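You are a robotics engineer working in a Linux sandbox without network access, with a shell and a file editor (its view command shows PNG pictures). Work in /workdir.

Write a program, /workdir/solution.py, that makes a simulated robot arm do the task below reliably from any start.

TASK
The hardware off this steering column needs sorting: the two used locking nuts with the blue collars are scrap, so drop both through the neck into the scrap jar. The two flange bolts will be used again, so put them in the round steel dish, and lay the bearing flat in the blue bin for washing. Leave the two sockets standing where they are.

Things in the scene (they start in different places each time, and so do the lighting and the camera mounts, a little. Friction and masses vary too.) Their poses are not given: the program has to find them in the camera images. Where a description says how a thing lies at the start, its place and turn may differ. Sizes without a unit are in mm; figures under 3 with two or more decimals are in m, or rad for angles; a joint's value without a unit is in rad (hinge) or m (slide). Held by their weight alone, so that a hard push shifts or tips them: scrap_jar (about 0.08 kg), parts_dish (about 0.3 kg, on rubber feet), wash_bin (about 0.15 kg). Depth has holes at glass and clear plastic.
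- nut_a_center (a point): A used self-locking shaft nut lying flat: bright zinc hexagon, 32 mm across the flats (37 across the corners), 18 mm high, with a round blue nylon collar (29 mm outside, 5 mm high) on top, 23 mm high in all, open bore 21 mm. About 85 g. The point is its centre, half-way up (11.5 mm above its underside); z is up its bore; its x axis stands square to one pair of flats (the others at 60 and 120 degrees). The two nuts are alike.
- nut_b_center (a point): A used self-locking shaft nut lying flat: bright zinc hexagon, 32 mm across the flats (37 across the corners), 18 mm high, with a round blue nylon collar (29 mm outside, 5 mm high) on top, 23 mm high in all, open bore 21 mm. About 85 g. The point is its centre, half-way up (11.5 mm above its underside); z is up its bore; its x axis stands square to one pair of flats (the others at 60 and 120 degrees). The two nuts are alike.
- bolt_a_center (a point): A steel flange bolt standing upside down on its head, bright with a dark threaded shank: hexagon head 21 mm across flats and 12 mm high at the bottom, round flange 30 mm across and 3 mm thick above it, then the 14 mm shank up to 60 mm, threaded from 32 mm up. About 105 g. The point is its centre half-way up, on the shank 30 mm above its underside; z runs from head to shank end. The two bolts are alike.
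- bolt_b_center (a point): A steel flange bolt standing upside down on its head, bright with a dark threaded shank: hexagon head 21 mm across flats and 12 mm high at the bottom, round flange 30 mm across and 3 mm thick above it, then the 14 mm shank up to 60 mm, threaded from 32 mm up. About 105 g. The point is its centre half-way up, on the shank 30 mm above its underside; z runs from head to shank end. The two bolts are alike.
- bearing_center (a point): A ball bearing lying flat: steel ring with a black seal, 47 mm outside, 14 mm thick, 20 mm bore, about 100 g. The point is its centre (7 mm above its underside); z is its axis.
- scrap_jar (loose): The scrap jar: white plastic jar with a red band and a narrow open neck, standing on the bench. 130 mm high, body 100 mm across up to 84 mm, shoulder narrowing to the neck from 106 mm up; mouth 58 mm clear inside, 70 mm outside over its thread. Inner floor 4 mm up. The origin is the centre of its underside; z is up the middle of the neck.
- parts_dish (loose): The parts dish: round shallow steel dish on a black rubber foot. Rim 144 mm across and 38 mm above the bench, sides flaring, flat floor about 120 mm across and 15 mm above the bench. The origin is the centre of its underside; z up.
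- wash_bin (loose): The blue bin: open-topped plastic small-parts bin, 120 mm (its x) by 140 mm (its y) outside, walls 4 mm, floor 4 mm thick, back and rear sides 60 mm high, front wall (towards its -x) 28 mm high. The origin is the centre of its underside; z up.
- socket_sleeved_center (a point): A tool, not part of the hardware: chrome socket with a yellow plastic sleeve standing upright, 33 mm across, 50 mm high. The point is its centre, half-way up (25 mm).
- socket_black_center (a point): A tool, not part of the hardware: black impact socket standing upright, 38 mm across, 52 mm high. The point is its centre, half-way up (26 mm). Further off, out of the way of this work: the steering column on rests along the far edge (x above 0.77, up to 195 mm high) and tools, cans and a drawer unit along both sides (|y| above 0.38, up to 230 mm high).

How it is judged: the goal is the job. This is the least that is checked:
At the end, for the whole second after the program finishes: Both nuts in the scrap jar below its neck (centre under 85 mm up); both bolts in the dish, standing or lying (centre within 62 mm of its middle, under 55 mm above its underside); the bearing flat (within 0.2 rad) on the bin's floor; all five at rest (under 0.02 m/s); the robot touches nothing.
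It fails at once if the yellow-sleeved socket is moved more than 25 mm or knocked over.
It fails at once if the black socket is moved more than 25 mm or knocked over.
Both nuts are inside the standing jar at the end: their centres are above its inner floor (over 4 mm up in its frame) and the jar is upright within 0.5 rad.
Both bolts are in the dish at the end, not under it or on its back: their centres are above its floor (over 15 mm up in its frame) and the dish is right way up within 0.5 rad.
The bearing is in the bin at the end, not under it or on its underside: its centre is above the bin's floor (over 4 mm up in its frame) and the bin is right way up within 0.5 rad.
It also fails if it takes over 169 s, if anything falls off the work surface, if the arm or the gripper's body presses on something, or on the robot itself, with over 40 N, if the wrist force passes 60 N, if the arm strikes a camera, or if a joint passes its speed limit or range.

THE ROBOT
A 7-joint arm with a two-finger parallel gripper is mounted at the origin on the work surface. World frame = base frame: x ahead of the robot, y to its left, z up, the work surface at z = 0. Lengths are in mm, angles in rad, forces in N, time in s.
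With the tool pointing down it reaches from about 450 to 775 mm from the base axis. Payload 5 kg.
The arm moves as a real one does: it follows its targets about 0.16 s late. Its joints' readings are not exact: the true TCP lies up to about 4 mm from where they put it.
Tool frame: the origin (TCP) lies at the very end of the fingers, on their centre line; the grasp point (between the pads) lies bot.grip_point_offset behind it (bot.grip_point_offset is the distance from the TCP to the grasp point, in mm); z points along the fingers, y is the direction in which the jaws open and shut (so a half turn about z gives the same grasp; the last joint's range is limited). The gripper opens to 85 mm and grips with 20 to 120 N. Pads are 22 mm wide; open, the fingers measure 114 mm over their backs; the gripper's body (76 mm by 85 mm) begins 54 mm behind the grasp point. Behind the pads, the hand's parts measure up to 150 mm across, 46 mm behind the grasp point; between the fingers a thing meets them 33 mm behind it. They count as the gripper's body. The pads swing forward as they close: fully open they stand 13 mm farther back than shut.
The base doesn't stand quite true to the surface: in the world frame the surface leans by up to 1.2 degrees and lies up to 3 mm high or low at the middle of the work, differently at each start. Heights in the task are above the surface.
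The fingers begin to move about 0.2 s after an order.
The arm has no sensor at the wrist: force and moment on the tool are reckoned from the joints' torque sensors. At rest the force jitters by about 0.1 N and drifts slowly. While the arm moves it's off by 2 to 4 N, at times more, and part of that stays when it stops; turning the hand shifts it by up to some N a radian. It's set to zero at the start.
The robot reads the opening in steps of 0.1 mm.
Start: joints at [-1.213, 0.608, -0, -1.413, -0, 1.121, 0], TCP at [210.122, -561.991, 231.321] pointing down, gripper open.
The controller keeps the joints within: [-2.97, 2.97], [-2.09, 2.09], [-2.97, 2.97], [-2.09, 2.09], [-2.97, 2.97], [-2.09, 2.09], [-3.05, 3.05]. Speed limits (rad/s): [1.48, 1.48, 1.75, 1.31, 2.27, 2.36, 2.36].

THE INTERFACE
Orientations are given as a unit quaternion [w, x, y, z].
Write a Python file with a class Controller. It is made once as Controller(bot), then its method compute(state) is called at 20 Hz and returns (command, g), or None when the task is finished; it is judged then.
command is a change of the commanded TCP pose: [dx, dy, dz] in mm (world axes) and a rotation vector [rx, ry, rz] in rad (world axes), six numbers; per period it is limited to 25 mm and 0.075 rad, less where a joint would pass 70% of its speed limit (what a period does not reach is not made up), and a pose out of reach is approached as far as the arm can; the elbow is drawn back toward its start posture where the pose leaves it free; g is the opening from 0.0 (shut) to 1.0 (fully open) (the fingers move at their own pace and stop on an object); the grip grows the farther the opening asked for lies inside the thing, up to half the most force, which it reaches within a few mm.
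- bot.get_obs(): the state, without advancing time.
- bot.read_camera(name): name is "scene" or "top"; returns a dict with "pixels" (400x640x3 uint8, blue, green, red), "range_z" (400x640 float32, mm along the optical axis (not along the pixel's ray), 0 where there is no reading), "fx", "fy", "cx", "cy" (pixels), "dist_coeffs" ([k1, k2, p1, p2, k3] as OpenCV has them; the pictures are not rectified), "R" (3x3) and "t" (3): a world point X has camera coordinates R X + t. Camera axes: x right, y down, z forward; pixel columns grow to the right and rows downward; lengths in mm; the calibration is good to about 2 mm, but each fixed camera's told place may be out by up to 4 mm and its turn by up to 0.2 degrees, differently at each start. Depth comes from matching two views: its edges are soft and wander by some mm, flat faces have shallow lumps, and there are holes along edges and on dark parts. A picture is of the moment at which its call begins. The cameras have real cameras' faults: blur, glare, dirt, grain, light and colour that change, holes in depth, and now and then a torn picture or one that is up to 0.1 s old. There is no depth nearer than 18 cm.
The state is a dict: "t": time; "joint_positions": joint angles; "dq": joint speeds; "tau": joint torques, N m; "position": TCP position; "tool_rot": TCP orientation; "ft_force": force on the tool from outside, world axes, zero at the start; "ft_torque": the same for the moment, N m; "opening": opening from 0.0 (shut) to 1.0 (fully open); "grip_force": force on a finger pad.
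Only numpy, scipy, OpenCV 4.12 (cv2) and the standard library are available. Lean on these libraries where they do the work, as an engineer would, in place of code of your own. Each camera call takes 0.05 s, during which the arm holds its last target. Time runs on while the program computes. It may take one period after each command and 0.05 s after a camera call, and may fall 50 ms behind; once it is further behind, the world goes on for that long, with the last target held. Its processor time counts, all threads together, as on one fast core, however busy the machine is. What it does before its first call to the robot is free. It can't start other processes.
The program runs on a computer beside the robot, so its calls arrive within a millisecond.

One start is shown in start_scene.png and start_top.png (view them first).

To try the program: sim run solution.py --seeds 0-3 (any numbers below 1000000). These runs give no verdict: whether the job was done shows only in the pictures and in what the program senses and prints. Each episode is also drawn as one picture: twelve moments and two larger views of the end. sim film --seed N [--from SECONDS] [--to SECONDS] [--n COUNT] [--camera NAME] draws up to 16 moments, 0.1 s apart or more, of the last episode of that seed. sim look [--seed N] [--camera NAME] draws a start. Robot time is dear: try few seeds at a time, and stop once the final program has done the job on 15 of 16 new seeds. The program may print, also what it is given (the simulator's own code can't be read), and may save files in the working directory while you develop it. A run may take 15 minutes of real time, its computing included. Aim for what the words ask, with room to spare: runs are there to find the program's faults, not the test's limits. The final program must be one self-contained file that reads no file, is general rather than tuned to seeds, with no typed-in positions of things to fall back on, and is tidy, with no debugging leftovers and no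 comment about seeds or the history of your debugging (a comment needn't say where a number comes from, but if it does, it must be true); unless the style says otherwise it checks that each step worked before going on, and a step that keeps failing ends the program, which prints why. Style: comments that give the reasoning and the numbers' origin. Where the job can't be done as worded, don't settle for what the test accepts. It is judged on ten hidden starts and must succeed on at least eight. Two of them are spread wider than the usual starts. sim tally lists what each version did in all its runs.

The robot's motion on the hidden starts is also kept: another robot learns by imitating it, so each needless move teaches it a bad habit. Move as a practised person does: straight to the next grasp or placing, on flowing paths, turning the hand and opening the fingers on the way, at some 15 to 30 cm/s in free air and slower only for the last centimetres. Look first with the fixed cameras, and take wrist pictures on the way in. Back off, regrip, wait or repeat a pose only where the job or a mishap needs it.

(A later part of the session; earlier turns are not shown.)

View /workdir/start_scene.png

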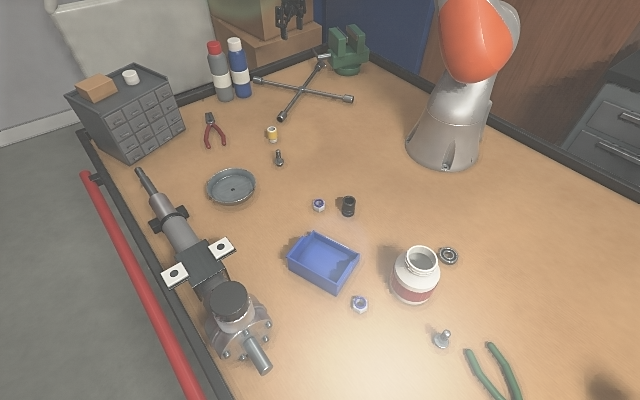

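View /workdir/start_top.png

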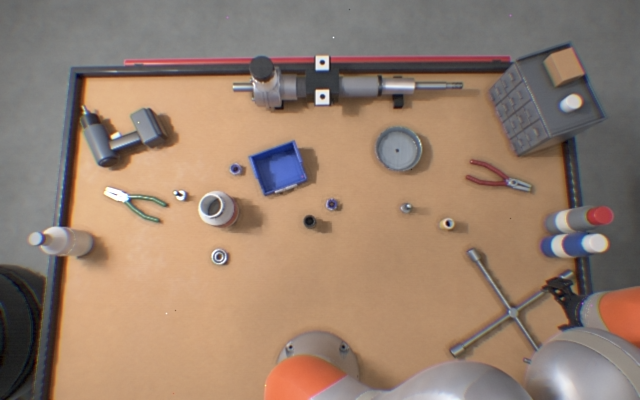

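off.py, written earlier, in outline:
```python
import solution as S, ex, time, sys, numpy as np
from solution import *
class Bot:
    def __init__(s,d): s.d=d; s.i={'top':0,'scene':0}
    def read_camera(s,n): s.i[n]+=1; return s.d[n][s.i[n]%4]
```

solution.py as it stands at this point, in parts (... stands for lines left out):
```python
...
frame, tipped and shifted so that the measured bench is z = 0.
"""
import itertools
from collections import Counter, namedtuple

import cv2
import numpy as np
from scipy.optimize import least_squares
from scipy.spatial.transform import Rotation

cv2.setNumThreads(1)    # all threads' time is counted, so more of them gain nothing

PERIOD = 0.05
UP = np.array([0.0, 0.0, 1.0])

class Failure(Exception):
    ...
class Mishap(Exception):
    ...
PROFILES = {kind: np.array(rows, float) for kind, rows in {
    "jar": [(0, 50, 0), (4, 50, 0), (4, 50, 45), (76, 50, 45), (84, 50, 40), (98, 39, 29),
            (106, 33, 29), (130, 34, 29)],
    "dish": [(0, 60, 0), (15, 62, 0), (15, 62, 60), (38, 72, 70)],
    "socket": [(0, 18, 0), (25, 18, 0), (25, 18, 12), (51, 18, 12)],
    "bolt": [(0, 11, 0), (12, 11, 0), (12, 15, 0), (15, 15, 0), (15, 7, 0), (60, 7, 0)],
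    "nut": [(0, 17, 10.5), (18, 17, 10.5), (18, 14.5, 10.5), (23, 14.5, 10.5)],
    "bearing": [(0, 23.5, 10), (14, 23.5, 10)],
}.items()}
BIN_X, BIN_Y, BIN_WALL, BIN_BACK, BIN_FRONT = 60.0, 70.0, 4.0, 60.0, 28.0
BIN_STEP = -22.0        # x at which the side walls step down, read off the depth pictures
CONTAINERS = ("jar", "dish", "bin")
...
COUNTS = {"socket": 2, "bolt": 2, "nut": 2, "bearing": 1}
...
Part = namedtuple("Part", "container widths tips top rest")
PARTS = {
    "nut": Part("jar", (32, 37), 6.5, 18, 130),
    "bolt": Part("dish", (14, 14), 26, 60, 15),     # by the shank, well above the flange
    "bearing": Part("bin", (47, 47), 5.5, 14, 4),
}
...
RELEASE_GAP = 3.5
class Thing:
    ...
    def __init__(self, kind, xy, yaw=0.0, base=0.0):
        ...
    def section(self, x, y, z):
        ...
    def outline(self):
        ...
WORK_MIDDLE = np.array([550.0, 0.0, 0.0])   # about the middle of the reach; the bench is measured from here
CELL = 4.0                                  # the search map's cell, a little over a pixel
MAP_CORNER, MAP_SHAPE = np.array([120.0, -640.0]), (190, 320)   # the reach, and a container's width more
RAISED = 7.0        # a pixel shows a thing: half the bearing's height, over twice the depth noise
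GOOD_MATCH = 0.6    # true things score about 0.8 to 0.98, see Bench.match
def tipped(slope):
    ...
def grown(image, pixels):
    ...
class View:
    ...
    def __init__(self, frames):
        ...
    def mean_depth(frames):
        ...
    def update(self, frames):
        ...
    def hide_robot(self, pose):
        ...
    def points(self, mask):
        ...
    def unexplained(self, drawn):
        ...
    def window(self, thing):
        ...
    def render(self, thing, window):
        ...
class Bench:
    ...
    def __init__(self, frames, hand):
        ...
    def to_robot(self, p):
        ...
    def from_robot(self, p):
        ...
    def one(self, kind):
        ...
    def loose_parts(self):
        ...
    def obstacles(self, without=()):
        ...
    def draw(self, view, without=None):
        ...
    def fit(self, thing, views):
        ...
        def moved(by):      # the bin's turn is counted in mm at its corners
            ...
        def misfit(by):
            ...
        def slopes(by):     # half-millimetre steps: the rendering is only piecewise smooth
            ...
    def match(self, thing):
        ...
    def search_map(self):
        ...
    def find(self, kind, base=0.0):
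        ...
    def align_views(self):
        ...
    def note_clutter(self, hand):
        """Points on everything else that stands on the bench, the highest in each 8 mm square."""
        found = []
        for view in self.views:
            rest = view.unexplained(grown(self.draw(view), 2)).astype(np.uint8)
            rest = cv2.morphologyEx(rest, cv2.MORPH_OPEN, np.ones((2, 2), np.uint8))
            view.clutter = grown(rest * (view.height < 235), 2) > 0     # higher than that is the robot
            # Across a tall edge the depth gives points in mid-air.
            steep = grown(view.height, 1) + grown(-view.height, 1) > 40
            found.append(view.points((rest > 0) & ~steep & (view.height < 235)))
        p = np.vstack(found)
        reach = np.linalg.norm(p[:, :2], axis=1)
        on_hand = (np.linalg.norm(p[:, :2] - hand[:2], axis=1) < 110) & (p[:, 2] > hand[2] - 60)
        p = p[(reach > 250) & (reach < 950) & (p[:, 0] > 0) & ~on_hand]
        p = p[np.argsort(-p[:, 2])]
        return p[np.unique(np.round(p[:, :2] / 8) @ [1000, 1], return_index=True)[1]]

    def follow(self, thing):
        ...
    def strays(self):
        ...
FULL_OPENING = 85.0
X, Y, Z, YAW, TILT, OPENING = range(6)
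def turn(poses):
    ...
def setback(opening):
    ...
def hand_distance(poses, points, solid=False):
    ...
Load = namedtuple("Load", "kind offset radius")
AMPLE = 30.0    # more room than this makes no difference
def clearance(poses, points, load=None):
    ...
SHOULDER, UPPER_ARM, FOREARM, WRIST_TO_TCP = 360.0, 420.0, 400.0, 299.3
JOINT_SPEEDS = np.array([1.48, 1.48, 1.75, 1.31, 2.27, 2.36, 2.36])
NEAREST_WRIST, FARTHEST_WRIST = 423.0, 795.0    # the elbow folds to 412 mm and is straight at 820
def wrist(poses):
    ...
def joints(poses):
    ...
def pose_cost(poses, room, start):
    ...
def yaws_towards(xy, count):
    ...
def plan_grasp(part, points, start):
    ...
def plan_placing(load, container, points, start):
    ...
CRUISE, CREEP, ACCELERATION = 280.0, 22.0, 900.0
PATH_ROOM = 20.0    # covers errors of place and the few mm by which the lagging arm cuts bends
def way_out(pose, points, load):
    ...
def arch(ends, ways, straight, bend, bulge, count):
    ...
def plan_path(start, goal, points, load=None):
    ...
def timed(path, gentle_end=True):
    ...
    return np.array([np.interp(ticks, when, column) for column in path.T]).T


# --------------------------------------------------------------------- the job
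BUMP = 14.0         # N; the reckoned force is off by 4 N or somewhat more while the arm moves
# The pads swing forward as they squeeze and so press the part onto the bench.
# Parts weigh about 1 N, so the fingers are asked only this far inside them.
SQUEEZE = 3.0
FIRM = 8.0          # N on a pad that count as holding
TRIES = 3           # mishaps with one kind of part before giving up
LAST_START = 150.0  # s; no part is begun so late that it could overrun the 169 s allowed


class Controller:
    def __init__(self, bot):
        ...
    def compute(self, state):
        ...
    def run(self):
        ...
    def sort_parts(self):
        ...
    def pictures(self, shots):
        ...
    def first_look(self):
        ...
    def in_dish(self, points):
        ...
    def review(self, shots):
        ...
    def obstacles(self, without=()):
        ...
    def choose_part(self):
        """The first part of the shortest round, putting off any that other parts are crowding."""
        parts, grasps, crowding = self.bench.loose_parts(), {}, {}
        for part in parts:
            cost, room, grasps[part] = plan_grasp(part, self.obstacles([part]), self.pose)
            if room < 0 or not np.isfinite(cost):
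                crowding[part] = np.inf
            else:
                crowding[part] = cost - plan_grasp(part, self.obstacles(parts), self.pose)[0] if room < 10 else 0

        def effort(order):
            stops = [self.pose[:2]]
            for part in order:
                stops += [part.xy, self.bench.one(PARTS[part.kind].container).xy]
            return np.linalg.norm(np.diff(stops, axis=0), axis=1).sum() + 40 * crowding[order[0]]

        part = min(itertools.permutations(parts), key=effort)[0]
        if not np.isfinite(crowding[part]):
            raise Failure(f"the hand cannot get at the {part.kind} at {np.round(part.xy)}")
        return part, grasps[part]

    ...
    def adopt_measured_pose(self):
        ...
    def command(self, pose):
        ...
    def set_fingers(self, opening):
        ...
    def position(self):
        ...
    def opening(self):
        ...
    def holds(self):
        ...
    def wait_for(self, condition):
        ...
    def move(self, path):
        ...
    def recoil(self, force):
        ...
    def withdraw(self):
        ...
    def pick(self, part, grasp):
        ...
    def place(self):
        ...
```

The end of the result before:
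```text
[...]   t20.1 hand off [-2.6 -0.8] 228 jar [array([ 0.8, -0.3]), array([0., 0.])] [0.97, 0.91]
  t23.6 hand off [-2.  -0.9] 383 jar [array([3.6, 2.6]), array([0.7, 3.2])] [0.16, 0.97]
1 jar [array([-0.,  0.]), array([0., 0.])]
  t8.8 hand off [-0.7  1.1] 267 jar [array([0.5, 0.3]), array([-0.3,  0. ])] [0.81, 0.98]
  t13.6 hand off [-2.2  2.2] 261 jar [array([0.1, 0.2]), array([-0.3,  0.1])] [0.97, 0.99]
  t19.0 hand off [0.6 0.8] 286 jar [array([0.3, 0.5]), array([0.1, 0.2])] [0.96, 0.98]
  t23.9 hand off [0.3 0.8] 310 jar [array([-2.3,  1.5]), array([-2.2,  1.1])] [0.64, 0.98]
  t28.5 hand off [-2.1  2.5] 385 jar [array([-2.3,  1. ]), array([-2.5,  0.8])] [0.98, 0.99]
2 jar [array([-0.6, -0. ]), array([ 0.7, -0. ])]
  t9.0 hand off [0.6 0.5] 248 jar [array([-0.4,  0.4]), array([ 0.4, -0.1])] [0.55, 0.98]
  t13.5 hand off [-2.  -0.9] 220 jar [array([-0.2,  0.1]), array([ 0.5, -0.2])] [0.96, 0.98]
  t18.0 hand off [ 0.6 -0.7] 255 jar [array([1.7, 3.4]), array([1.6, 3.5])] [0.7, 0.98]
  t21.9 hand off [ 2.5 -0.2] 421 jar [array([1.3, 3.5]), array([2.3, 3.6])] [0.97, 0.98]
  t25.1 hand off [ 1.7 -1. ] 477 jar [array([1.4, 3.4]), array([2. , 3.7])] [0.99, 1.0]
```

```bash
cd /workdir; sed -i 's/^SQUEEZE = 3.0/SQUEEZE = 3.5/' solution.py; export OMP_NUM_THREADS=1 OPENBLAS_NUM_THREADS=1; cat > stress.py <<'E'
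from off import *
from scipy.spatial import cKDTree
d=ex.load(3); c=Controller(Bot(d)); c.state=d['st']; c.first_look(); b=c.bench; p0=c.pose.copy()
cl=cKDTree(b.clutter[:,:2])
def layout(rng,gap):
    T=[]
    for k in ['jar','dish','bin']+[k for k,n in COUNTS.items() for _ in range(n)]:
        while True:
            r=rng.uniform(480,735) if k in CONTAINERS else rng.uniform(400,700); a=rng.uniform(-1,1)*(.65 if k in CONTAINERS else 1.0)
            xy=r*np.array([np.cos(a),np.sin(a)])
            if k not in CONTAINERS and rng.random()<.6:
                o=T[rng.integers(len(T))]; a=rng.uniform(0,6.3); xy=o.xy+(o.radius*rng.uniform(.7,1)+rng.uniform(15,50))*np.array([np.cos(a),np.sin(a)])
                if not 400<np.hypot(*xy)<720: continue
            t=Thing(k,xy,rng.uniform(-.7,.7)); O=t.outline()[:,:2]
            if cl.query(O)[0].min()<12 or xy[0]>730: continue
            if all(cKDTree(o.outline()[:,:2]).query(O)[0].min()>gap and np.linalg.norm(o.xy-xy)>(max(o.radius,t.radius) if o.kind!='bin' else 80) for o in T): break
        T.append(t)
    return T
from collections import Counter
C=Counter(); worst=[]
for sd in range(int(sys.argv[1]),int(sys.argv[2])):
    b.things=layout(np.random.default_rng(sd),float(sys.argv[3])); c.pose=p0.copy()
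    try:
      while b.loose_parts():
        (p,g),t1=tm(c.choose_part); r=clearance(g[None],c.obstacles([p]))[0]; st='reach'
        P,t2=tm(plan_path,c.pose,g,c.obstacles()); rp=clearance(timed(P),c.obstacles()).min(); b.things.remove(p); sp=PARTS[p.kind]
        load = Load(p.kind, turn(g).inv().apply([*p.xy, 0] - g[:3]), p.radius + 1); co=b.one(sp.container)
        pl,t3=tm(plan_placing,load,co,c.obstacles([co] if p.kind=='nut' else []),g); st='carry'
        Q,t4=tm(plan_path,np.r_[g[:5],sp.widths[1]],np.r_[pl[:5],sp.widths[1]],c.obstacles(),load); rq=clearance(timed(Q),c.obstacles(),load).min(); rpl=clearance(pl[None],c.obstacles(),load)[0]
        J=joints(np.vstack([P,Q])); q=abs(J).max(0); C['n']+=1; C['tilt']+=g[4]!=0
        if r<4 or rp<2 or rq<1 or rpl<4 and p.kind!='nut' or q[3]>2.075 or q[5]>2 or q[6]>2.8 or max(P[20:,2].max(),Q[:,2].max())>260 or t1+t2>.3 or max(len(timed(P)),len(timed(Q)))>100:
            C['flag']+=1;print(sd,p.kind,np.round(p.xy),'tilt %.2f op %.0f room %.1f path %.1f carry %.1f place %.1f'%(g[4],g[5],r,rp,rq,rpl),np.round(q[[3,5,6]],2),'z %.0f %.0f cpu %.2f T %.1f %.1f'%(P[:,2].max(),Q[:,2].max(),t1+t2,len(timed(P))/20,len(timed(Q))/20))
        c.pose=pl
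        if p.kind!='nut': b.things.append(Thing(p.kind,(pl[:3]+turn(pl).apply(load.offset))[:2],base=sp.rest))
    except Failure as e: C['fail']+=1; print(sd,'FAIL',e,st)
print(C)
E
python3 stress.py 0 120 8
```

```text
10 bearing [ 404. -348.] tilt 0.00 op 73 room 30.0 path 13.0 carry -14.7 place -14.7 [1.73 1.14 0.79] z 241 71 cpu 0.04 T 2.0 1.8
17 nut [ 457. -177.] tilt -0.22 op 55 room 12.4 path 5.5 carry 10.4 place 11.8 [2.08 0.95 0.94] z 156 163 cpu 0.06 T 3.6 2.9
20 nut [475. -41.] tilt -0.22 op 55 room 3.8 path 3.8 carry 4.9 place 11.9 [2.06 0.96 1.36] z 154 163 cpu 0.08 T 2.9 1.7
23 nut [580. 172.] tilt -0.36 op 53 room 3.6 path 3.6 carry 8.6 place 11.8 [1.41 1.22 2.19] z 165 179 cpu 0.10 T 1.8 1.6
38 bolt [534.  47.] tilt 0.00 op 40 room 3.0 path 3.0 carry 4.7 place 17.1 [1.72 1.03 1.95] z 81 163 cpu 0.07 T 1.4 2.4
59 bearing [494. 242.] tilt -0.36 op 63 room 3.5 path 3.5 carry 3.8 place 6.6 [1.97 1.01 2.17] z 162 97 cpu 0.08 T 1.8 1.6
71 bearing [458.  14.] tilt -0.10 op 67 room 4.4 path 4.4 carry 4.7 place 6.4 [2.08 0.87 0.7 ] z 156 116 cpu 0.06 T 1.4 1.9
75 nut [ 468. -314.] tilt 0.36 op 53 room 1.5 path 1.5 carry 2.1 place 11.8 [1.7  1.45 0.8 ] z 166 184 cpu 0.09 T 1.6 1.6
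79 FAIL the hand cannot get at the nut at [ 364. -192.] carry
94 bearing [ 648. -209.] tilt 0.00 op 73 room 16.0 path 5.5 carry -9.7 place -9.7 [1.92 1.01 1.2 ] z 105 94 cpu 0.01 T 1.9 1.5
104 bearing [586. 369.] tilt 0.00 op 73 room 30.0 path 12.9 carry -6.1 place -6.1 [1.23 1.14 0.8 ] z 156 161 cpu 0.01 T 1.8 2.9
107 FAIL there is no clear path for the hand reach
116 FAIL the hand cannot get at the nut at [392. 219.] carry
Counter({'n': 593, 'tilt': np.int64(84), 'flag': 10, 'fail': 3})
```

```bash
cd /workdir; export OMP_NUM_THREADS=1 OPENBLAS_NUM_THREADS=1; cat > st2.py <<'E'
import sys; sys.argv=['','0','0','8']
exec(open('stress.py').read())
ims=[]
for sd in (10,94,104,79,107,116):
    T=layout(np.random.default_rng(sd),8); a=np.full((520,1100,3),255,np.uint8)
    for P,col in [(b.clutter,(160,160,160))]+[(t.outline(),(0,0,255) if t.kind in PARTS else (0,0,0)) for t in T]:
        for x,y,z in P: cv2.circle(a,(int(550-y),int(800-x)),1,col,-1)
    cv2.putText(a,str(sd),(9,40),0,1,0,2); ims.append(a)
cv2.imwrite('m.png',cv2.resize(np.vstack([np.hstack(ims[i:i+2]) for i in(0,2,4)]),None,fx=.8,fy=.8,interpolation=cv2.INTER_AREA))
import solution
opp=plan_path
def plan_path(s,g,p,l=None):
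    try: return opp(s,g,p,l)
    except Failure:
        print(s,g,way_out(s,p,l),way_out(g,p,l)); ends=(s,g)
        oc=solution.clearance
        def cc(P,pts,l=None):
            r=oc(P,pts,l)
            if len(P)>20: print(np.round(r).astype(int)[::2],round(P[:,2].max()))
            return r
        solution.clearance=cc; opp(s,g,p,l)
sys.argv=['','107','108','8']; src=open('stress.py').read(); exec(src[src.index('from collections'):])
E
python3 st2.py | cut -c1-300 | (head -8; echo; tail -5)
```

View /workdir/m.png

```text
Counter()
[ 215.12588258 -561.10118336  240.75472912   -1.21300904    0.
   85.        ] [ 3.82285566e+02  3.75276098e+02  8.05720993e+00  1.10731422e-01
 -2.20000000e-01  5.50000000e+01] (array([1.14709483e-16, 4.28874377e-17, 1.00000000e+00]), np.float64(30.0)) (array([-0.21689308, -0.02411552,  0.97589745]), np.float64(10.506690979003906))
[30 30 30 30 30 30 30 30 30 30 30 30 30  0 30 30 30 28 30 30 24 12 11 11] 241
[30 30 30 30 30 30 30 30 30 30 30 30 30 -2 30 30 30 30 30 30 30 15 12 11] 245
[30 30 30 30 30 30 30 30 30 30 30 30 30 -3 30 30 30 30 30 30 30 19 14 11] 253
[30 30 30 30 30 30 30 30 30 30 30 30 30 -5 30 30 30 30 30 30 30 24 15 11] 265
```

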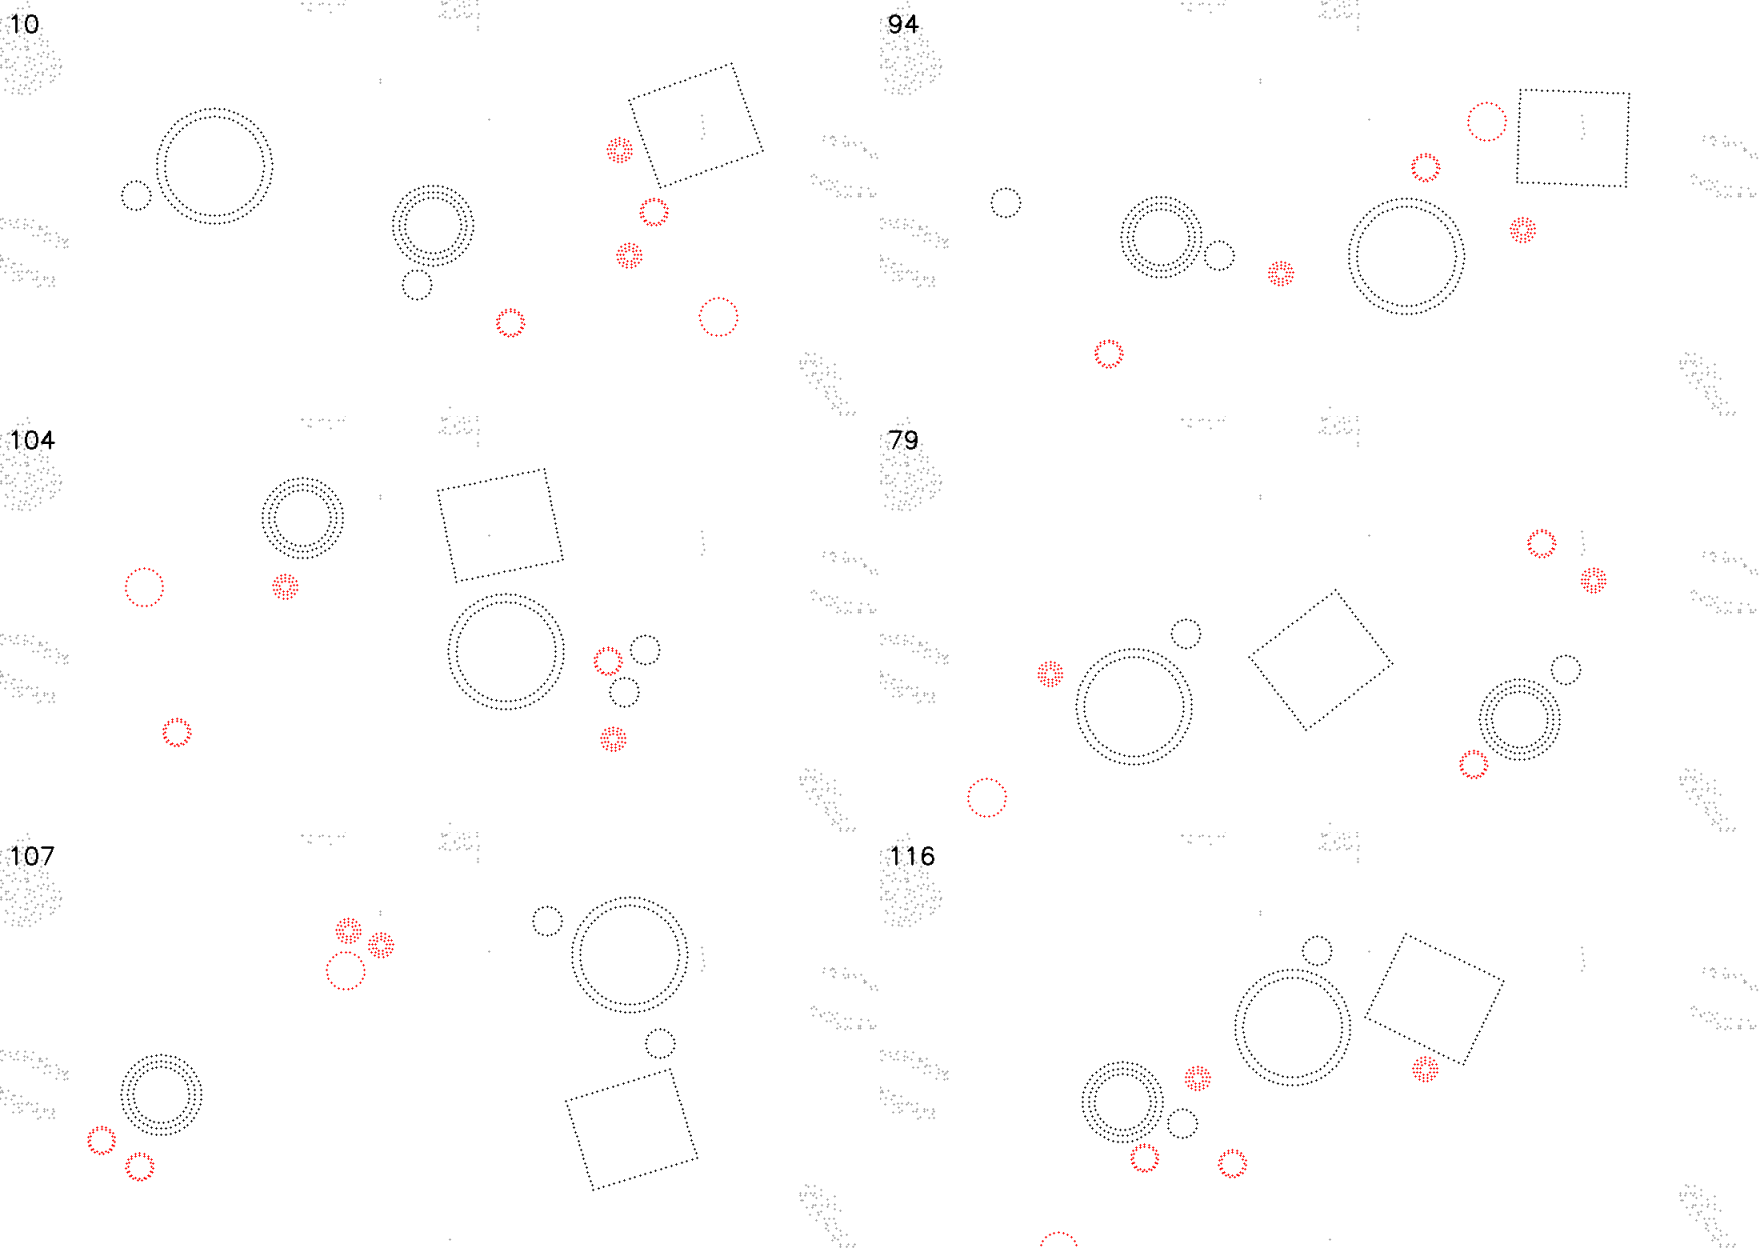

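```bash
cd /workdir; export OMP_NUM_THREADS=1 OPENBLAS_NUM_THREADS=1; python3 - <<'E'
s=open('solution.py').read()
s=s.replace("""        p = p[np.argsort(-p[:, 2])]
        return p[np.unique(np.round(p[:, :2] / 8) @ [1000, 1], return_index=True)[1]]
""","""        # Real clutter gives a dense cloud; lone points and those hugging a known thing are edge noise.
        p = p[cKDTree(p).query(p, k=10)[0][:, -1] < 12]
        known = cKDTree(np.vstack([thing.outline()[:, :2] for thing in self.things]))
        p = p[known.query(p[:, :2])[0] > 12]
        p = p[np.argsort(-p[:, 2])]
        return p[np.unique(np.round(p[:, :2] / 8) @ [1000, 1], return_index=True)[1]]
""").replace("from scipy.spatial.transform","from scipy.spatial import cKDTree\nfrom scipy.spatial.transform")
s=s.replace("if room < 0 or not np.isfinite(cost):","if room < -3 or not np.isfinite(cost):    # the hand's boxes are a few mm generous")
open('solution.py','w').write(s)
E
cat > t7.py <<'E'
from off import *
ims=[]
for sd in range(12):
    d=ex.load(sd); c=Controller(Bot(d)); c.state=d['st']; _,t=tm(c.first_look); b=c.bench; print(round(t,2),end=' ')
    a=np.full((400,750,3),255,np.uint8)
    for P,col in [(b.clutter,None)]+[(t.outline(),(0,0,0)) for t in b.things]:
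        for x,y,z in P: cv2.circle(a,(int(375-y/2),int(480-x/2)),1,col or (int(255-z),0,int(z)),-1)
    ims.append(a)
cv2.imwrite('m.png',cv2.resize(np.vstack([np.hstack(ims[i:i+3]) for i in(0,3,6,9)]),None,fx=.85,fy=.85,interpolation=cv2.INTER_AREA))
E
python3 t7.py; python3 stress.py 0 200 8
```

View /workdir/m.png

```text
2.22 2.41 2.3 2.3 2.26 2.31 2.28 2.32 2.22 2.23 2.13 2.26 20 nut [475. -41.] tilt -0.22 op 55 room 3.8 path 3.8 carry 4.9 place 11.9 [2.06 0.96 1.36] z 154 163 cpu 0.08 T 2.9 1.7
23 nut [580. 172.] tilt -0.36 op 53 room 3.6 path 3.6 carry 8.6 place 11.8 [1.41 1.22 2.19] z 165 179 cpu 0.09 T 1.8 1.6
59 bearing [494. 242.] tilt -0.36 op 63 room 3.5 path 3.5 carry 3.8 place 6.6 [1.97 1.01 2.17] z 162 97 cpu 0.08 T 1.8 1.6
71 bearing [458.  14.] tilt -0.10 op 67 room 4.4 path 4.4 carry 4.7 place 6.4 [2.08 0.87 0.7 ] z 156 116 cpu 0.06 T 1.4 1.9
75 nut [ 468. -314.] tilt 0.36 op 53 room 1.5 path 1.5 carry 2.1 place 11.8 [1.7  1.45 0.8 ] z 166 184 cpu 0.08 T 1.6 1.6
114 bearing [ 504. -310.] tilt -0.22 op 65 room 0.6 path 0.6 carry 1.7 place 7.2 [2.03 1.07 0.59] z 155 89 cpu 0.07 T 1.6 1.6
116 nut [392. 219.] tilt -0.10 op 57 room -2.5 path -2.5 carry -2.2 place 11.8 [2.07 0.98 0.74] z 156 178 cpu 0.06 T 1.5 1.6
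117 bolt [327. 253.] tilt 0.10 op 34 room 1.8 path 1.8 carry 4.2 place 17.1 [2.01 0.96 1.48] z 80 122 cpu 0.04 T 1.8 2.1
128 nut [552. 301.] tilt 0.00 op 63 room 3.3 path 3.3 carry 3.6 place 11.8 [1.39 1.06 1.21] z 45 169 cpu 0.06 T 1.6 2.2
155 bolt [647. -46.] tilt 0.00 op 30 room 3.5 path 3.5 carry 4.4 place 17.0 [1.42 0.98 0.7 ] z 106 111 cpu 0.07 T 1.5 1.6
176 nut [ 628. -232.] tilt 0.22 op 55 room 2.8 path 2.8 carry 3.9 place 11.7 [1.2  1.31 1.39] z 132 182 cpu 0.09 T 2.9 1.6
Counter({'n': 1000, 'tilt': np.int64(141), 'flag': 11})
```

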